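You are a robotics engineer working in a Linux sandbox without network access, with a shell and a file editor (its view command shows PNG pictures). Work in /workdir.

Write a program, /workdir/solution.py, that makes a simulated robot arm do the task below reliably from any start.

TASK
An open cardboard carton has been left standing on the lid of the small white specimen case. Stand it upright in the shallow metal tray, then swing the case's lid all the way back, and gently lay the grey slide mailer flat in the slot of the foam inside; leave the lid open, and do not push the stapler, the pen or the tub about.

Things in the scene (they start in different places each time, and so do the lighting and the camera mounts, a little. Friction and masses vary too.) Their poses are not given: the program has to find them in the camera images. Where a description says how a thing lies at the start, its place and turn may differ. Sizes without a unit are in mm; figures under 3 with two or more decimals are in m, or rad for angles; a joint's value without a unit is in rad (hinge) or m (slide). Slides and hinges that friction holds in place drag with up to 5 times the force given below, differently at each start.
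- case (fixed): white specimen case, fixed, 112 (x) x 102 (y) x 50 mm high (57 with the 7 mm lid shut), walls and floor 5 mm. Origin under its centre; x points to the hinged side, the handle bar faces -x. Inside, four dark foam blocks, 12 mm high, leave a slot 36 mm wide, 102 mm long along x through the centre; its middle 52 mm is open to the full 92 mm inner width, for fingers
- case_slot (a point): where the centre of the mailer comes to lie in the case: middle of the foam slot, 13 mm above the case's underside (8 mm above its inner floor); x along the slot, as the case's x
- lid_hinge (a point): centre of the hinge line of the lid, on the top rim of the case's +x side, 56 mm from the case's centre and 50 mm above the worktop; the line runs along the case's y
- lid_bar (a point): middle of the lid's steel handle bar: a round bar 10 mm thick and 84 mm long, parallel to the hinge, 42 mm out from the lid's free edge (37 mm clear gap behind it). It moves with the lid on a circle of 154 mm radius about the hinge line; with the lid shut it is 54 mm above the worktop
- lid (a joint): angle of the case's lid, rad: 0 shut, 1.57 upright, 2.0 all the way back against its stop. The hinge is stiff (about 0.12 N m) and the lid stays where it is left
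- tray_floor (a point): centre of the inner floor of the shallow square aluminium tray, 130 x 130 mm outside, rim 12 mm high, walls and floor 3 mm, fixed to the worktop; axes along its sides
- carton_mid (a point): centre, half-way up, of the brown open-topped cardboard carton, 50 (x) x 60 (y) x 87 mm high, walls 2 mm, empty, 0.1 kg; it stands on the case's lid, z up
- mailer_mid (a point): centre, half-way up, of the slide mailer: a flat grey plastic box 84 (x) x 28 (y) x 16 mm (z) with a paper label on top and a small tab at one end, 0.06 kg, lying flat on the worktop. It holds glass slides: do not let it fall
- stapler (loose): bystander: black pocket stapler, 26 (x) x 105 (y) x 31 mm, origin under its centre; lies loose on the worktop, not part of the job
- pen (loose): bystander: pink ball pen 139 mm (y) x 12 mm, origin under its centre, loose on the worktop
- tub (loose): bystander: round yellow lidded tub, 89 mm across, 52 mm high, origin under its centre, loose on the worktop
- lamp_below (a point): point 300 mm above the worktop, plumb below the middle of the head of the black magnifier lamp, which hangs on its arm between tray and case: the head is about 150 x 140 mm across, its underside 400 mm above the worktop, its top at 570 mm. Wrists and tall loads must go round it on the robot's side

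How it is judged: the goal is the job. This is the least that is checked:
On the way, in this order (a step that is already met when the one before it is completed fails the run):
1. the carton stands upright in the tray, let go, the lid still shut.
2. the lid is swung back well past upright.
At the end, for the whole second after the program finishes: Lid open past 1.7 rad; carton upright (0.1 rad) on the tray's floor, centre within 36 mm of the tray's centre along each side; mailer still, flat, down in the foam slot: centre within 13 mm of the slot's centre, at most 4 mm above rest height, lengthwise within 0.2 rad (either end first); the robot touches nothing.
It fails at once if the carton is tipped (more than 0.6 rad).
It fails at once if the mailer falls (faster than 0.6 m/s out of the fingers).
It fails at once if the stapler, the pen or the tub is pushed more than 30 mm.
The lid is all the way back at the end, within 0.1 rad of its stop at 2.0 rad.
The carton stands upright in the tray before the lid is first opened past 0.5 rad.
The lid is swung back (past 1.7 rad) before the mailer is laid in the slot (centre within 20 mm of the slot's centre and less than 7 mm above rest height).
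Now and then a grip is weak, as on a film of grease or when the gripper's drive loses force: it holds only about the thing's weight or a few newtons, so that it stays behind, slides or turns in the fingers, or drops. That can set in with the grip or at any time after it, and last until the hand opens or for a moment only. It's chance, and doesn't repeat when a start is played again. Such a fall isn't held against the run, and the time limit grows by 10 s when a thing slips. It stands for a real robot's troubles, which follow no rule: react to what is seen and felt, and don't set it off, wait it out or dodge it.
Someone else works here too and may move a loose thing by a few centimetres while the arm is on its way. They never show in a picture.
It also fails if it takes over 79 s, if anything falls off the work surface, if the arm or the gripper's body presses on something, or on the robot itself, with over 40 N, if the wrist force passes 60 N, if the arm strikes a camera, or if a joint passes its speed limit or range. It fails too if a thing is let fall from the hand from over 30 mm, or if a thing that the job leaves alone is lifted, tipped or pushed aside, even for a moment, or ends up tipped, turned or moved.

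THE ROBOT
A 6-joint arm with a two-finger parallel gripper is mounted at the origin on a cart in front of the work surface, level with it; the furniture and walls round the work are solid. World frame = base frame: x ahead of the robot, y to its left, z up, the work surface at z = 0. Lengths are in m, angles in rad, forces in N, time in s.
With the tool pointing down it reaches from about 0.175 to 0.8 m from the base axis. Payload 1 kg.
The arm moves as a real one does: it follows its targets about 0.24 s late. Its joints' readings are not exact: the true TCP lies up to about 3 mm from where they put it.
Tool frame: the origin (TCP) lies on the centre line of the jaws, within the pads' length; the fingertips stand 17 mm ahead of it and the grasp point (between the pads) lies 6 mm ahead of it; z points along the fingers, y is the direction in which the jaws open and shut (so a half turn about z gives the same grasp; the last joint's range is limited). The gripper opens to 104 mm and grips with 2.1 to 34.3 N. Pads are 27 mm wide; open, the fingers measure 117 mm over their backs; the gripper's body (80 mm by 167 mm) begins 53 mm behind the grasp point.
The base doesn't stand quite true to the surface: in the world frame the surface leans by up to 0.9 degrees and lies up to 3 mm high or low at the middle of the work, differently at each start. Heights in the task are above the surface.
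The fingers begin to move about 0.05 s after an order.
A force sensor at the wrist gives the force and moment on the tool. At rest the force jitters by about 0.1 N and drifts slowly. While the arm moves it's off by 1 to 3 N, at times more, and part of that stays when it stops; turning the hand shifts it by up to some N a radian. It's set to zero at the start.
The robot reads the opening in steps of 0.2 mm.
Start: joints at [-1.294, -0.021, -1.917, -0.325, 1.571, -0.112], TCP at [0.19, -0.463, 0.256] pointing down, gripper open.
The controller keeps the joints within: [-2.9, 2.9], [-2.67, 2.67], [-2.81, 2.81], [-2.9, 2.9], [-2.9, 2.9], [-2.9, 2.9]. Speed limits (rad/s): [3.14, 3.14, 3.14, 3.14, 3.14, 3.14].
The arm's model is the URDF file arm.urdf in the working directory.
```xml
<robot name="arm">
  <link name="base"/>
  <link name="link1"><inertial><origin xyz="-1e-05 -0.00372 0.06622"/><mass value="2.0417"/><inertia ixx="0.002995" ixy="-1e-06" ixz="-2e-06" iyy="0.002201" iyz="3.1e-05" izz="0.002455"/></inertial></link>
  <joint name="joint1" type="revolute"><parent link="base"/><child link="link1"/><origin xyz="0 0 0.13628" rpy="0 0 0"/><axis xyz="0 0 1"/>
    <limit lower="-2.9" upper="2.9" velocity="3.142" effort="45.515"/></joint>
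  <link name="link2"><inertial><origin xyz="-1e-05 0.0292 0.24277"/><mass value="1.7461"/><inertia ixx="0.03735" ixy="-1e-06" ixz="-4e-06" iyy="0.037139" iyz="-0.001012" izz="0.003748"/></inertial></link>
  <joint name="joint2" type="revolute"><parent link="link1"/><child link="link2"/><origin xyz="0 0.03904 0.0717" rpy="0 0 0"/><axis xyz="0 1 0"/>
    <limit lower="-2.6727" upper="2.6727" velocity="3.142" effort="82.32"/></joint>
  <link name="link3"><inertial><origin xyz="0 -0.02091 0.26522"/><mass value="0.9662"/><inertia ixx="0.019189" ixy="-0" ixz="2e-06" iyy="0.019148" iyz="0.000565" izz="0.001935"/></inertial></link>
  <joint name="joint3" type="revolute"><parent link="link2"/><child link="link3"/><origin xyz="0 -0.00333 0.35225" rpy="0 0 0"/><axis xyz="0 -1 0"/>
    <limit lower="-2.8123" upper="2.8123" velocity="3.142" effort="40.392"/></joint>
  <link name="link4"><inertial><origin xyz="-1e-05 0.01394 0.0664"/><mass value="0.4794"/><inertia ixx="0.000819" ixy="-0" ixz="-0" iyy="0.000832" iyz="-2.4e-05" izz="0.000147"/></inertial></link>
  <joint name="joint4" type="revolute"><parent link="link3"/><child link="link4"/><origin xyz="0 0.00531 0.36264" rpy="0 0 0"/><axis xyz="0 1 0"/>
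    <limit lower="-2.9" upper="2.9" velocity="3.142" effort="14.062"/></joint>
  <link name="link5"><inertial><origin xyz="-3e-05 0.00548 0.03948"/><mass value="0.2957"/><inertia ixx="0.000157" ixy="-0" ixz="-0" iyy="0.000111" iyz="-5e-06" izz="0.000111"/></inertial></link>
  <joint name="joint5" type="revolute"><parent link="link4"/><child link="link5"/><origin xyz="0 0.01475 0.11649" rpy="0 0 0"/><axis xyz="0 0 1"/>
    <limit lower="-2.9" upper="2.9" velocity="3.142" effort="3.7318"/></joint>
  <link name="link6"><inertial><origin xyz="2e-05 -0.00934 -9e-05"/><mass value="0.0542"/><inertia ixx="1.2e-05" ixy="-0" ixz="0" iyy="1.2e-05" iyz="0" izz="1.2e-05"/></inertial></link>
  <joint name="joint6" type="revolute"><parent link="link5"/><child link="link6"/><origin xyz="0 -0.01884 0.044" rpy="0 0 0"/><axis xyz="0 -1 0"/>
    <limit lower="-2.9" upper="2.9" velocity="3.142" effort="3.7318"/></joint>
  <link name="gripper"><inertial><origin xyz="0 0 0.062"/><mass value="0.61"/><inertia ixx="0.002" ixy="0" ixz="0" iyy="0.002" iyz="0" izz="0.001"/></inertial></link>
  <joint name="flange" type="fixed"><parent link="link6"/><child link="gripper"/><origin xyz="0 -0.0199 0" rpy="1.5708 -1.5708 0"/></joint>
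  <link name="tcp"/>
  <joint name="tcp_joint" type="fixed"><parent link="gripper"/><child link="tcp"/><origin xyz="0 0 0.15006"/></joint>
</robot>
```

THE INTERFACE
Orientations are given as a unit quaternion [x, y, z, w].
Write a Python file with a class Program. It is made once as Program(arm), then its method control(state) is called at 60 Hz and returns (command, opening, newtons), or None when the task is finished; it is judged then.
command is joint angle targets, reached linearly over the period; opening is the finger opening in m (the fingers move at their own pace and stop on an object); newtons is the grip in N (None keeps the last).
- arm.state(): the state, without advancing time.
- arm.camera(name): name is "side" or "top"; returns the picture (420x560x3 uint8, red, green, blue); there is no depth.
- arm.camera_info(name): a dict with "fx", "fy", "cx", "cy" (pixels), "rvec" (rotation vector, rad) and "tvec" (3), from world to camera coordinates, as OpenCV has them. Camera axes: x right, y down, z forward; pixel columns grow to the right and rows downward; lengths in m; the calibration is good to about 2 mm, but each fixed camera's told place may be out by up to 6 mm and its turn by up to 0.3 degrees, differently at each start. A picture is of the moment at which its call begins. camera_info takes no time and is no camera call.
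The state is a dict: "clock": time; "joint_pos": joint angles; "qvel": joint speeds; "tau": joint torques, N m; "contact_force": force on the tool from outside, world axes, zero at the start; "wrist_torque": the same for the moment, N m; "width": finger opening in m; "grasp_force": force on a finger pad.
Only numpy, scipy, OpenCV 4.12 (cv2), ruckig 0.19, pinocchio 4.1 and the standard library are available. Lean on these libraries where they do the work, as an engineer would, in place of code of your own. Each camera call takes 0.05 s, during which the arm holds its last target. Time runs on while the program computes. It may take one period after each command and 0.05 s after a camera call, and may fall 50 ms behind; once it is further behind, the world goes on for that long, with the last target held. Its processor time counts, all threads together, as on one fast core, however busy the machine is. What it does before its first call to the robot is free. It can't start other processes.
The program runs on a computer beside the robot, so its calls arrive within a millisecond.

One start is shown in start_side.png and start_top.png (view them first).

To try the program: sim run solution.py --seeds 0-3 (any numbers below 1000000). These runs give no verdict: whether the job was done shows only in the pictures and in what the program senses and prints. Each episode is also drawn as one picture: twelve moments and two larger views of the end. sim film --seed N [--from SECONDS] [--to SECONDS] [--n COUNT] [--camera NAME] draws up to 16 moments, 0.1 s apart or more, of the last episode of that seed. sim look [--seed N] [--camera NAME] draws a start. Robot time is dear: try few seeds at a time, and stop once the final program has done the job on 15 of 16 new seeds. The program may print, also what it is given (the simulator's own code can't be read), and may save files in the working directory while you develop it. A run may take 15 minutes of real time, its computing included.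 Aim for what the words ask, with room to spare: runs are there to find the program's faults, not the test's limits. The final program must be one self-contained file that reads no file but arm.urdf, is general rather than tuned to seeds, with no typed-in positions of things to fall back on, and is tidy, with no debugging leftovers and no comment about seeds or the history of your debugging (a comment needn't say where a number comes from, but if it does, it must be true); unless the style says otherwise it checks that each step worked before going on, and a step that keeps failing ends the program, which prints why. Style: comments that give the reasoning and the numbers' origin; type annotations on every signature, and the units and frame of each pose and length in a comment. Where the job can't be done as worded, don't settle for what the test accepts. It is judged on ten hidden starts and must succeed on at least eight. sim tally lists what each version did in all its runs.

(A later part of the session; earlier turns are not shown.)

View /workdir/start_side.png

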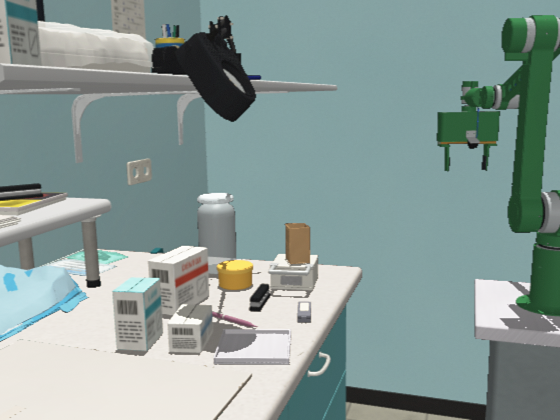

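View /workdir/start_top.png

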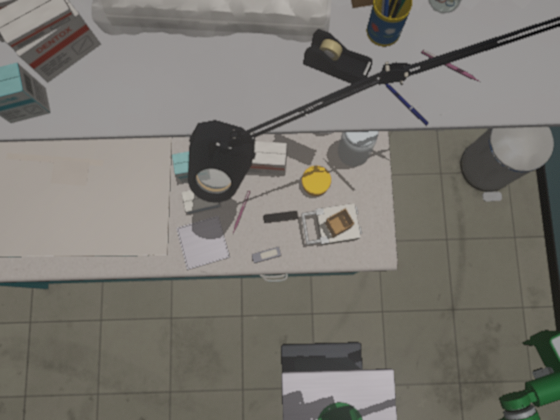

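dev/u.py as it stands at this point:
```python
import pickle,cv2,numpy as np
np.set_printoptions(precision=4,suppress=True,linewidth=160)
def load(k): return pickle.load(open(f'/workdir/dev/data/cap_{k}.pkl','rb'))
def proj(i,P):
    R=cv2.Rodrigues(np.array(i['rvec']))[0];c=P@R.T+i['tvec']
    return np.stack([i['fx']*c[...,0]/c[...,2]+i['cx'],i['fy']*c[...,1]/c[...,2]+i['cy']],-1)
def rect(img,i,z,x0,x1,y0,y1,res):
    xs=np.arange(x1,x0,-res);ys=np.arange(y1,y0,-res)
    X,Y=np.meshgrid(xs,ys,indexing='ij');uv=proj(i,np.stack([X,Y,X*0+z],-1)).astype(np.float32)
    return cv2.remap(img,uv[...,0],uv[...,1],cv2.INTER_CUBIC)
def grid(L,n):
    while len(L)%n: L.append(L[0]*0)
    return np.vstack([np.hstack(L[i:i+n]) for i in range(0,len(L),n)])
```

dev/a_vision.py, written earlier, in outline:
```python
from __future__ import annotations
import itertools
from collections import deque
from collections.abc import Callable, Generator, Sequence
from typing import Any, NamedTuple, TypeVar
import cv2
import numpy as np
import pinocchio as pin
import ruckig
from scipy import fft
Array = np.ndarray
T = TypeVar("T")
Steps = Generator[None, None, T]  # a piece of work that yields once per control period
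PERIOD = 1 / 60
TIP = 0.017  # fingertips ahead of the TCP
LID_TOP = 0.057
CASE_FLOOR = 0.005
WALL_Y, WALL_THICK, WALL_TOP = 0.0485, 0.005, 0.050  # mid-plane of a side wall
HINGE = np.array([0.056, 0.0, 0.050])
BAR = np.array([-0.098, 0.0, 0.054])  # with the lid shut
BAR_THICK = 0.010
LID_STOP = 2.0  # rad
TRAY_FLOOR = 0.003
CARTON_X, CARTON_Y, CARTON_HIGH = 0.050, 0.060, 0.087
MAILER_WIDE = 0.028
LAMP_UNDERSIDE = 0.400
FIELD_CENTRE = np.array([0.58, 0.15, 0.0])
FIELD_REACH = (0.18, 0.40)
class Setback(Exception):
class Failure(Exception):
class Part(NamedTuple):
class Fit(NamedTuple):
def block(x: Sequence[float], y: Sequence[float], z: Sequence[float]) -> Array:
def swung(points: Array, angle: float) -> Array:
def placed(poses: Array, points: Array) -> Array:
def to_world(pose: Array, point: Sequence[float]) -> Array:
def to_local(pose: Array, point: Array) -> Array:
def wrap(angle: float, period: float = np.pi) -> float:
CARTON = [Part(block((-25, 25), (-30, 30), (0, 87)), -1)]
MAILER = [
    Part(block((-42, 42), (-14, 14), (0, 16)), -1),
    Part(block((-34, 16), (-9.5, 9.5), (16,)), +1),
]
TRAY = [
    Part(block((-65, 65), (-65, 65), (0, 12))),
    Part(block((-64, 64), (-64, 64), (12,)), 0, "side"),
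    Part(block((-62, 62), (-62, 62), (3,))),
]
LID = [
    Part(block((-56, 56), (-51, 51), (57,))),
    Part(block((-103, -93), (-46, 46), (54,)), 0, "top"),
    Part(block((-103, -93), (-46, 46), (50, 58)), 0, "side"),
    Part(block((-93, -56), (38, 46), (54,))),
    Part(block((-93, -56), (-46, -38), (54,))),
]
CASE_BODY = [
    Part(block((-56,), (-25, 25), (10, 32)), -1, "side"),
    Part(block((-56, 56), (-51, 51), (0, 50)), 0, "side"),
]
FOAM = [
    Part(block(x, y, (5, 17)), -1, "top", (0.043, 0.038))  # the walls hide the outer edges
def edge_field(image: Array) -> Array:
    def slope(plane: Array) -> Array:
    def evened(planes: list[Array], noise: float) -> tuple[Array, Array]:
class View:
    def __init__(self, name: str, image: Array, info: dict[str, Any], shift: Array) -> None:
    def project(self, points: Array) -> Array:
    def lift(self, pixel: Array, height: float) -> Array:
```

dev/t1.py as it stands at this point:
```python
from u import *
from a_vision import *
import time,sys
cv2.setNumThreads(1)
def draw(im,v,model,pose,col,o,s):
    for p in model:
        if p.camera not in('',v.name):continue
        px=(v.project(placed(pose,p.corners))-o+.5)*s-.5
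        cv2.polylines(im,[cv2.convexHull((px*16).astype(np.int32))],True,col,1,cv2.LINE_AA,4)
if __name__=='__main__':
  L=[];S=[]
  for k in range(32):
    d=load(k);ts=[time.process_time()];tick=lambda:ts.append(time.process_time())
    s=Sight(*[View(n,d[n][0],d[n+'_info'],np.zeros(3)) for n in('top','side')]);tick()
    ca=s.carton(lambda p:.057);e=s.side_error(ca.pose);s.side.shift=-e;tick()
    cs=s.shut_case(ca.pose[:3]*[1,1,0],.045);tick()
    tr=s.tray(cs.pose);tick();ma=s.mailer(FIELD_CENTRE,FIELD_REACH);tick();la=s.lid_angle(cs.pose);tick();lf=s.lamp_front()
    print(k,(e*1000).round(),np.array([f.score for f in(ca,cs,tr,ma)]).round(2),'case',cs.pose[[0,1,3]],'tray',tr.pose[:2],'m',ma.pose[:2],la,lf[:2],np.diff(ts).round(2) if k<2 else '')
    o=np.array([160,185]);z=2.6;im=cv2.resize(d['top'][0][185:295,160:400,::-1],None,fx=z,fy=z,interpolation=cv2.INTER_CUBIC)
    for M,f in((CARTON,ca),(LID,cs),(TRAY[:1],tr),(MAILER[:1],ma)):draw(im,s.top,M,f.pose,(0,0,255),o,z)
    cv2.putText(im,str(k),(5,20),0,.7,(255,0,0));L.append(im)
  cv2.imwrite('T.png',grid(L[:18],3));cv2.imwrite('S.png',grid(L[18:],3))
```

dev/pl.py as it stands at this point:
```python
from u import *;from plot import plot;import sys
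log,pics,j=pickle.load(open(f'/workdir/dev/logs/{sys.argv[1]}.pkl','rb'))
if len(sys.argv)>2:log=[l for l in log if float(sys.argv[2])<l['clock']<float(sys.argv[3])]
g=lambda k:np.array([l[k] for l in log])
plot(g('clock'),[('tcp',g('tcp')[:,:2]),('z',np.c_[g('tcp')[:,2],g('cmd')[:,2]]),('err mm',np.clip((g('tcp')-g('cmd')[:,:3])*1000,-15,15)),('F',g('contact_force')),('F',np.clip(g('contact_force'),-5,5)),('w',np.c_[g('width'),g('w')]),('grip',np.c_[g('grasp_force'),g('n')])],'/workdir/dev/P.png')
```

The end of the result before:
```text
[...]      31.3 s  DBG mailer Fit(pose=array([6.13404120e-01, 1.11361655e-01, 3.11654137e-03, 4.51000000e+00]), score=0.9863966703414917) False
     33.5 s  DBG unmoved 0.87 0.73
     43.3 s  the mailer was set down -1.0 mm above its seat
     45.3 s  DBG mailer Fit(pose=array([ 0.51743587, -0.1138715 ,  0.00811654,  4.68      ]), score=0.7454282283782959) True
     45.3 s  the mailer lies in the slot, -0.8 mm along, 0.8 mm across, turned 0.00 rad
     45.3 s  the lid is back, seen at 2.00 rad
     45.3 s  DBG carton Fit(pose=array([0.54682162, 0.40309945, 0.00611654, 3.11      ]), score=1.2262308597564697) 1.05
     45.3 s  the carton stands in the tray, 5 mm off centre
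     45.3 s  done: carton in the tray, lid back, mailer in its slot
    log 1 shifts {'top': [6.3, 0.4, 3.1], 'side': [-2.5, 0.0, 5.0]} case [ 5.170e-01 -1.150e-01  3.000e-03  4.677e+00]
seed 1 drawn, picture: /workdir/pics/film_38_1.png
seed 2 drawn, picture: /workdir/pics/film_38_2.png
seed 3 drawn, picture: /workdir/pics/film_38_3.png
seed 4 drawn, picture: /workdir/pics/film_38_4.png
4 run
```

```bash
cd /workdir; sim film --seed 2 --from 4 --to 9 --n 16; python3 dev/pl.py 4 0 22; cd dev; cat > v4.py <<'E'
from u import *;import sys
log,pics,j=pickle.load(open(f'logs/{sys.argv[1]}.pkl','rb'));L=[]
for t,n,im,info,sh in pics:
    if float(sys.argv[2])<=t<=float(sys.argv[3]):
        c=im[170:330,160:420] if n=='top' else im[180:380,100:425]
        r=cv2.resize(c[...,::-1],(650,400),interpolation=cv2.INTER_CUBIC);cv2.putText(r,f'{t:.1f}',(5,20),0,.7,(255,0,0));L.append(r)
cv2.imwrite('T.png',grid(L,3))
E
python3 v4.py 4 0 22
```

View /workdir/dev/T.png

View /workdir/dev/P.png

```text
picture: /workdir/pics/part_0_2.png
```

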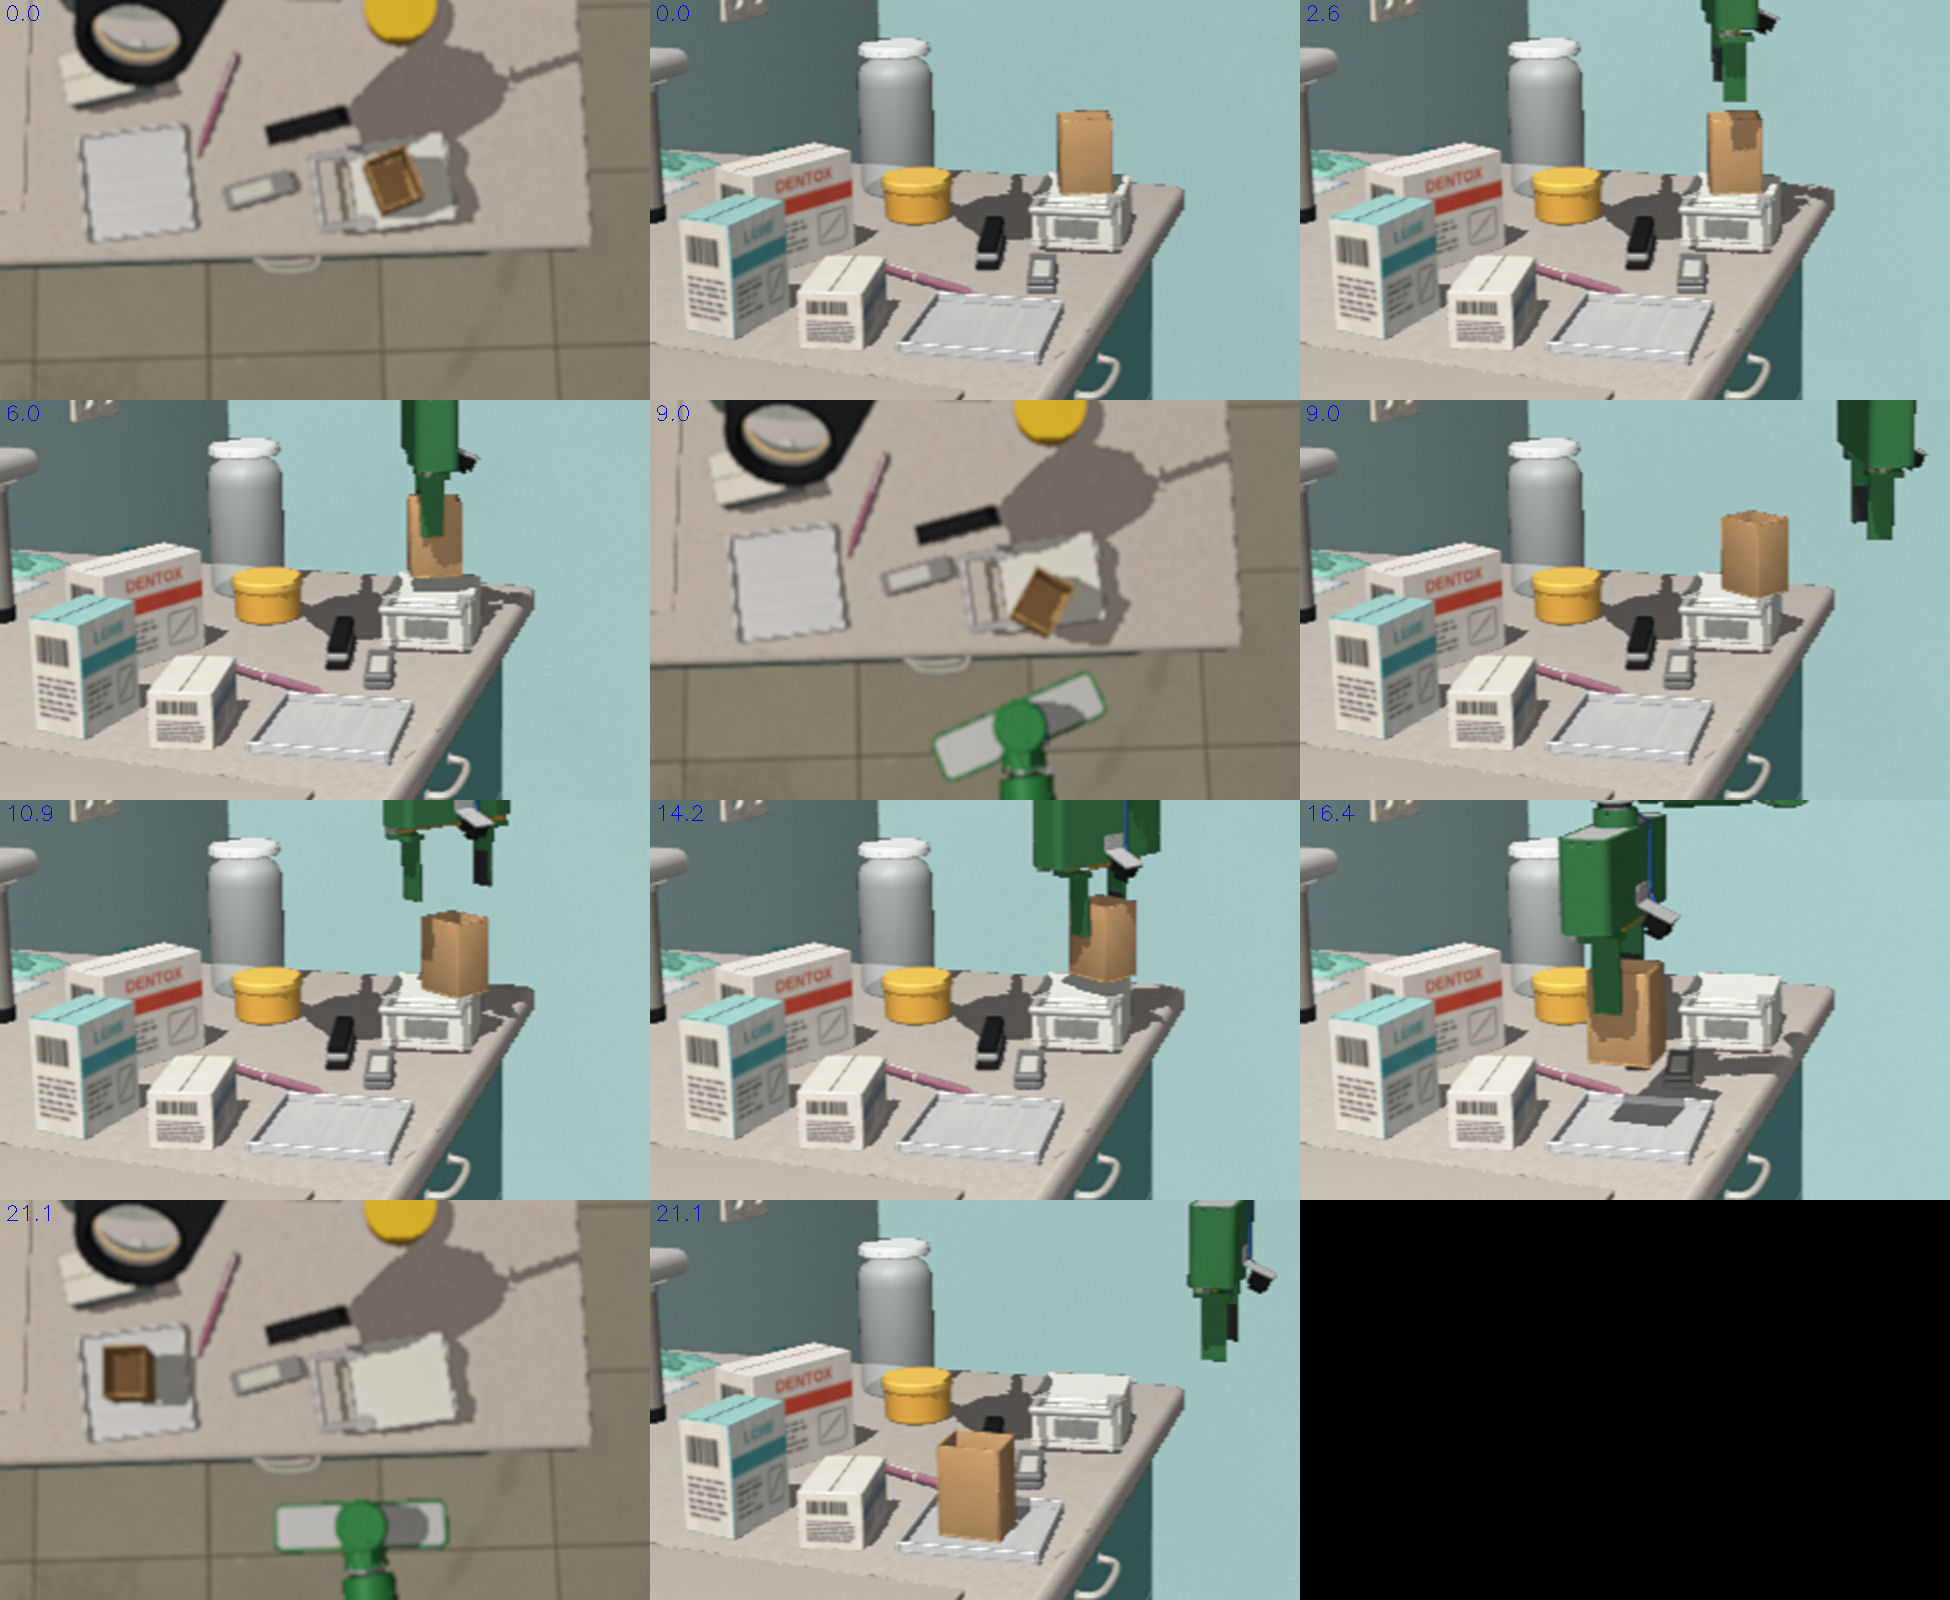

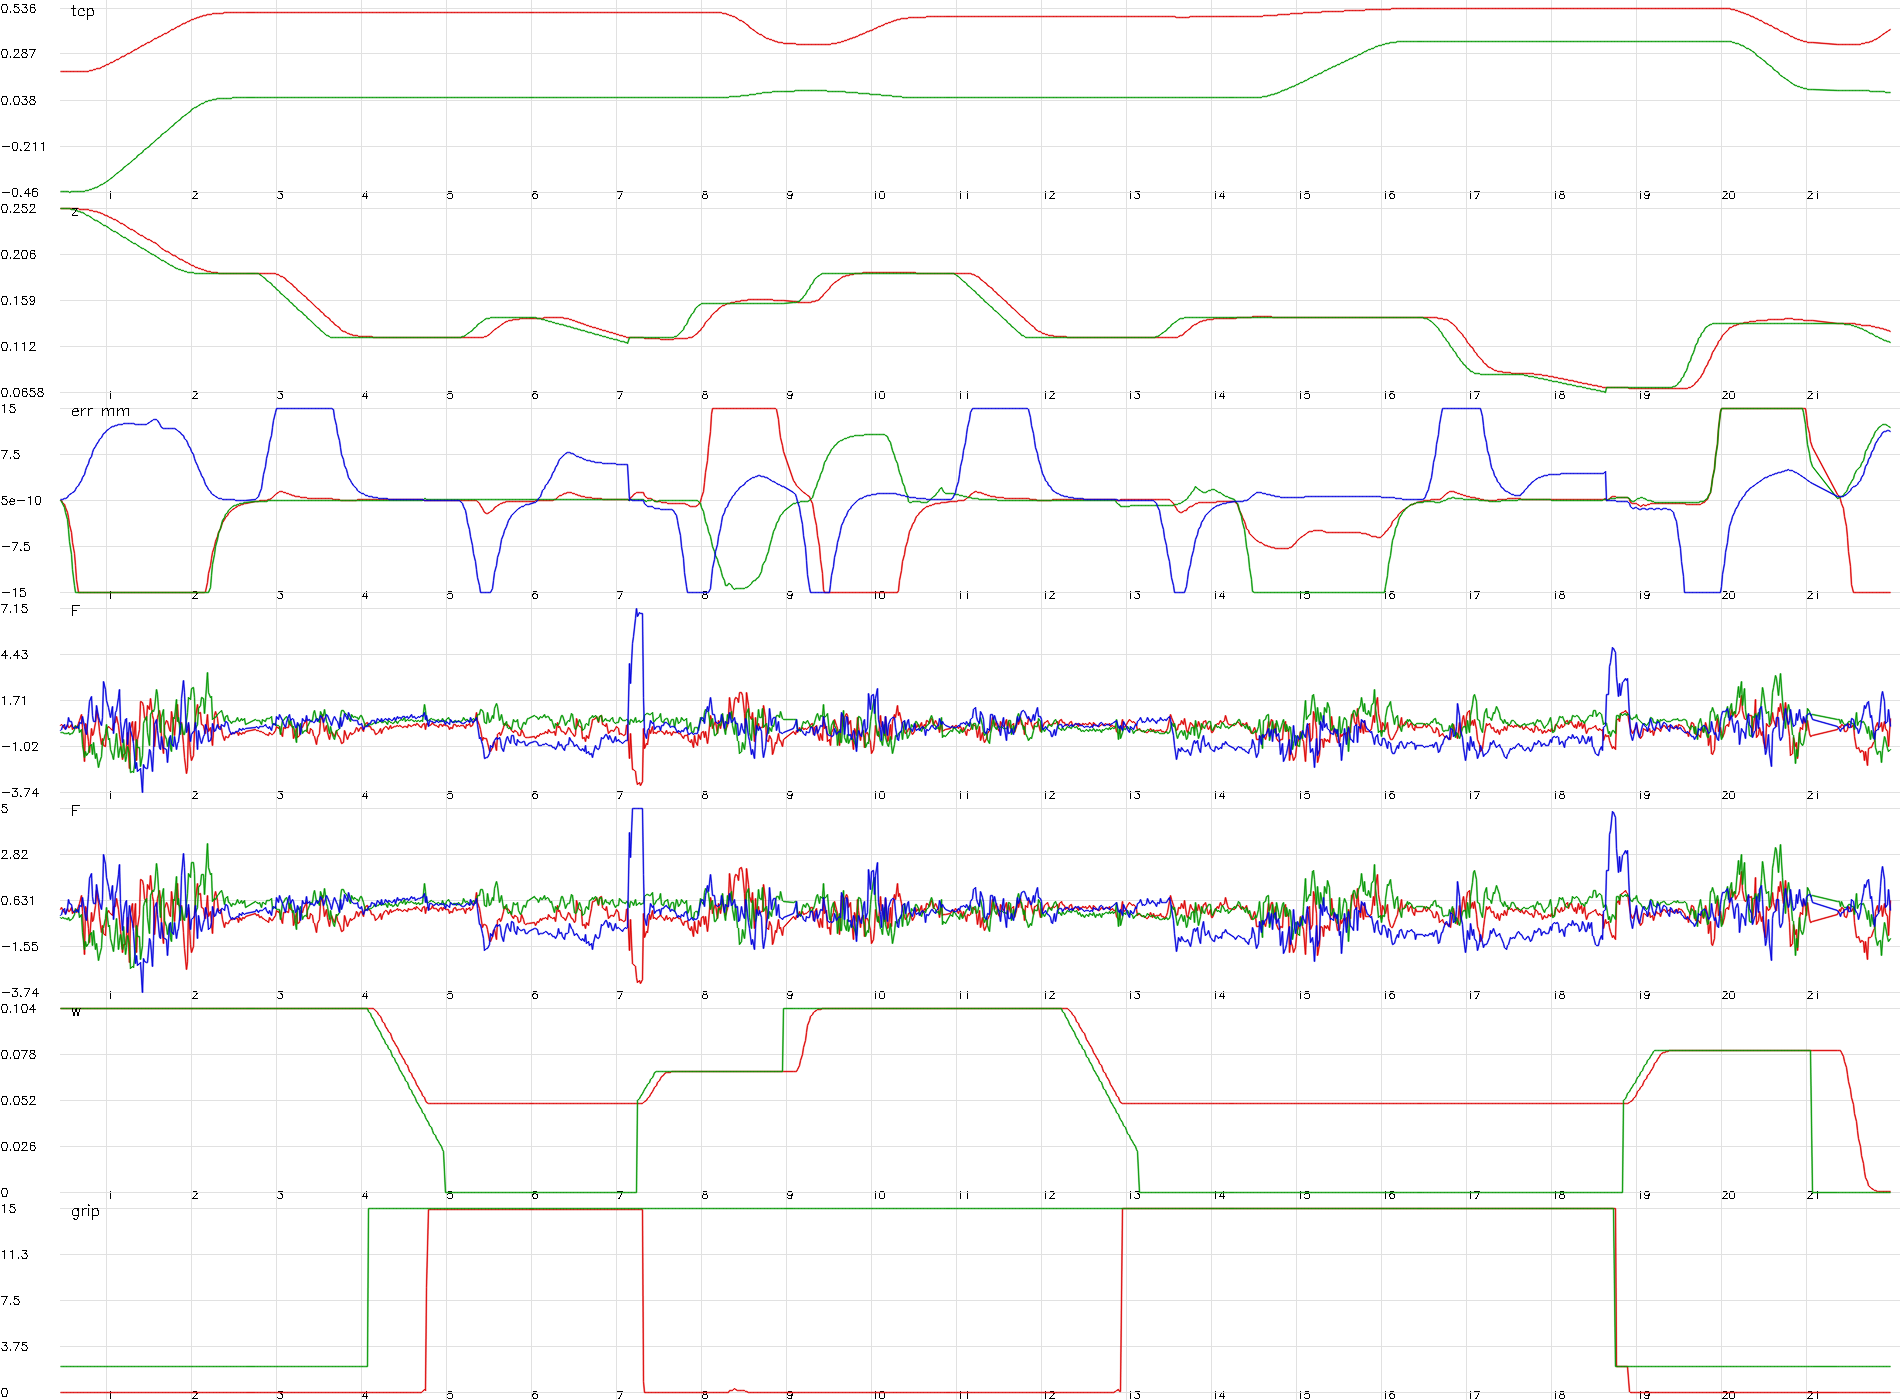

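```bash
cd /workdir/dev; cat > t3.py <<'E'
from u import *;from a_vision import *;from t1 import draw
L=[];M=[]
for k in range(32):
    d=load(k);s=Sight(*[View(n,d[n][0],d[n+'_info'],np.zeros(3)) for n in('top','side')])
    ca=s.carton(lambda p:.057);s.side.shift=-s.side_error(ca.pose);cs=s.shut_case(ca.pose[:3]*[1,1,0],.045);m=s.mailer(cs.pose)[0].pose;tr=s.tray(cs.pose).pose
    hsv=cv2.cvtColor(s.side.image,cv2.COLOR_RGB2HSV);mk=np.zeros((420,560),np.uint8);cv2.fillConvexPoly(mk,cv2.convexHull(s.side.project(placed(ca.pose,CARTON[0].corners)).astype(np.int32)),1);mk=cv2.erode(mk,np.ones((5,5)))
    l=to_local(m,tr);print(k,np.percentile(hsv[mk>0],[2,98],axis=0).T.ravel(),'gap',round(1e3*np.hypot(max(abs(l[0])-.04,0),max(abs(l[1])-.084,0))-35))
    M.append(cv2.inRange(hsv,(9,85,35),(18,195,255))[190:350,190:350])
    if m[0]>.6 or cs.pose[0]>.6:
        o=np.array([210,130]);z=3;im=cv2.resize(d['top'][0][130:270,210:400,::-1],None,fx=z,fy=z,interpolation=cv2.INTER_CUBIC)
        B=[Part(block((-28,28),(-84,84),(110,)))]
        draw(im,s.top,B,m,(0,0,255),o,z);draw(im,s.top,B,cs.pose,(255,0,0),o,z);cv2.putText(im,str(k),(5,20),0,.7,(255,0,0));L.append(im)
cv2.imwrite('T.png',grid(L,3));cv2.imwrite('S.png',grid(M,8))
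E
python3 t3.py
```

View /workdir/dev/T.png

View /workdir/dev/S.png

```text
0 [ 15.    17.   109.   118.   114.   152.76] gap 117
1 [ 15.    16.   118.   127.   119.42 156.  ] gap 227
2 [ 15.    16.   109.96 121.   146.   197.  ] gap 68
3 [ 15.    16.   111.   119.   108.26 139.  ] gap 141
4 [ 15.    16.   103.   113.   124.   156.08] gap 202
5 [ 14.  16. 123. 131. 104. 152.] gap 80
6 [ 15.  16. 112. 119. 105. 151.] gap 191
7 [ 15.    17.    88.   104.   100.   138.16] gap 179
8 [ 15.    16.    98.   119.   118.32 186.  ] gap 253
9 [ 15.   16.   97.  108.  121.3 151.7] gap 146
10 [ 15.  17.  65. 105. 100. 185.] gap 151
11 [ 15.  16.  92. 105. 143. 155.] gap 163
12 [ 15.    21.    43.   125.   111.   144.26] gap 77
13 [ 15.    17.   110.   119.   104.   144.96] gap 176
14 [ 15.    17.   115.   123.   119.06 149.  ] gap 205
15 [ 15.    17.   110.   116.   126.   152.48] gap 166
16 [ 14.    15.   128.   135.   107.   163.02] gap 94
17 [ 15.    16.   115.88 123.   117.   162.12] gap 137
18 [ 15.    17.   117.   124.88 101.   151.88] gap 160
19 [ 15.    17.   110.   124.    85.02 139.  ] gap 150
20 [ 15.  16. 108. 116. 124. 163.] gap 152
21 [ 16.    17.   110.   118.   101.   155.08] gap 39
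22 [ 15.    16.   128.   133.   136.24 185.76] gap 96
23 [ 15.    16.    84.   108.   102.   148.58] gap 133
24 [ 15.    16.   103.   115.74 107.   159.  ] gap 142
25 [ 15.   17.  113.  120.  122.  170.2] gap 154
26 [ 15.  17. 111. 118. 121. 157.] gap 154
27 [ 15.    17.   109.   119.   123.82 157.  ] gap 70
28 [ 15.    16.    97.   108.   126.08 151.  ] gap 181
29 [ 16.    17.   106.   115.   103.   152.46] gap 196
30 [ 15.    17.   107.   117.   116.   143.04] gap 51
31 [ 15.   17.  115.  123.4 100.  136. ] gap 159
```

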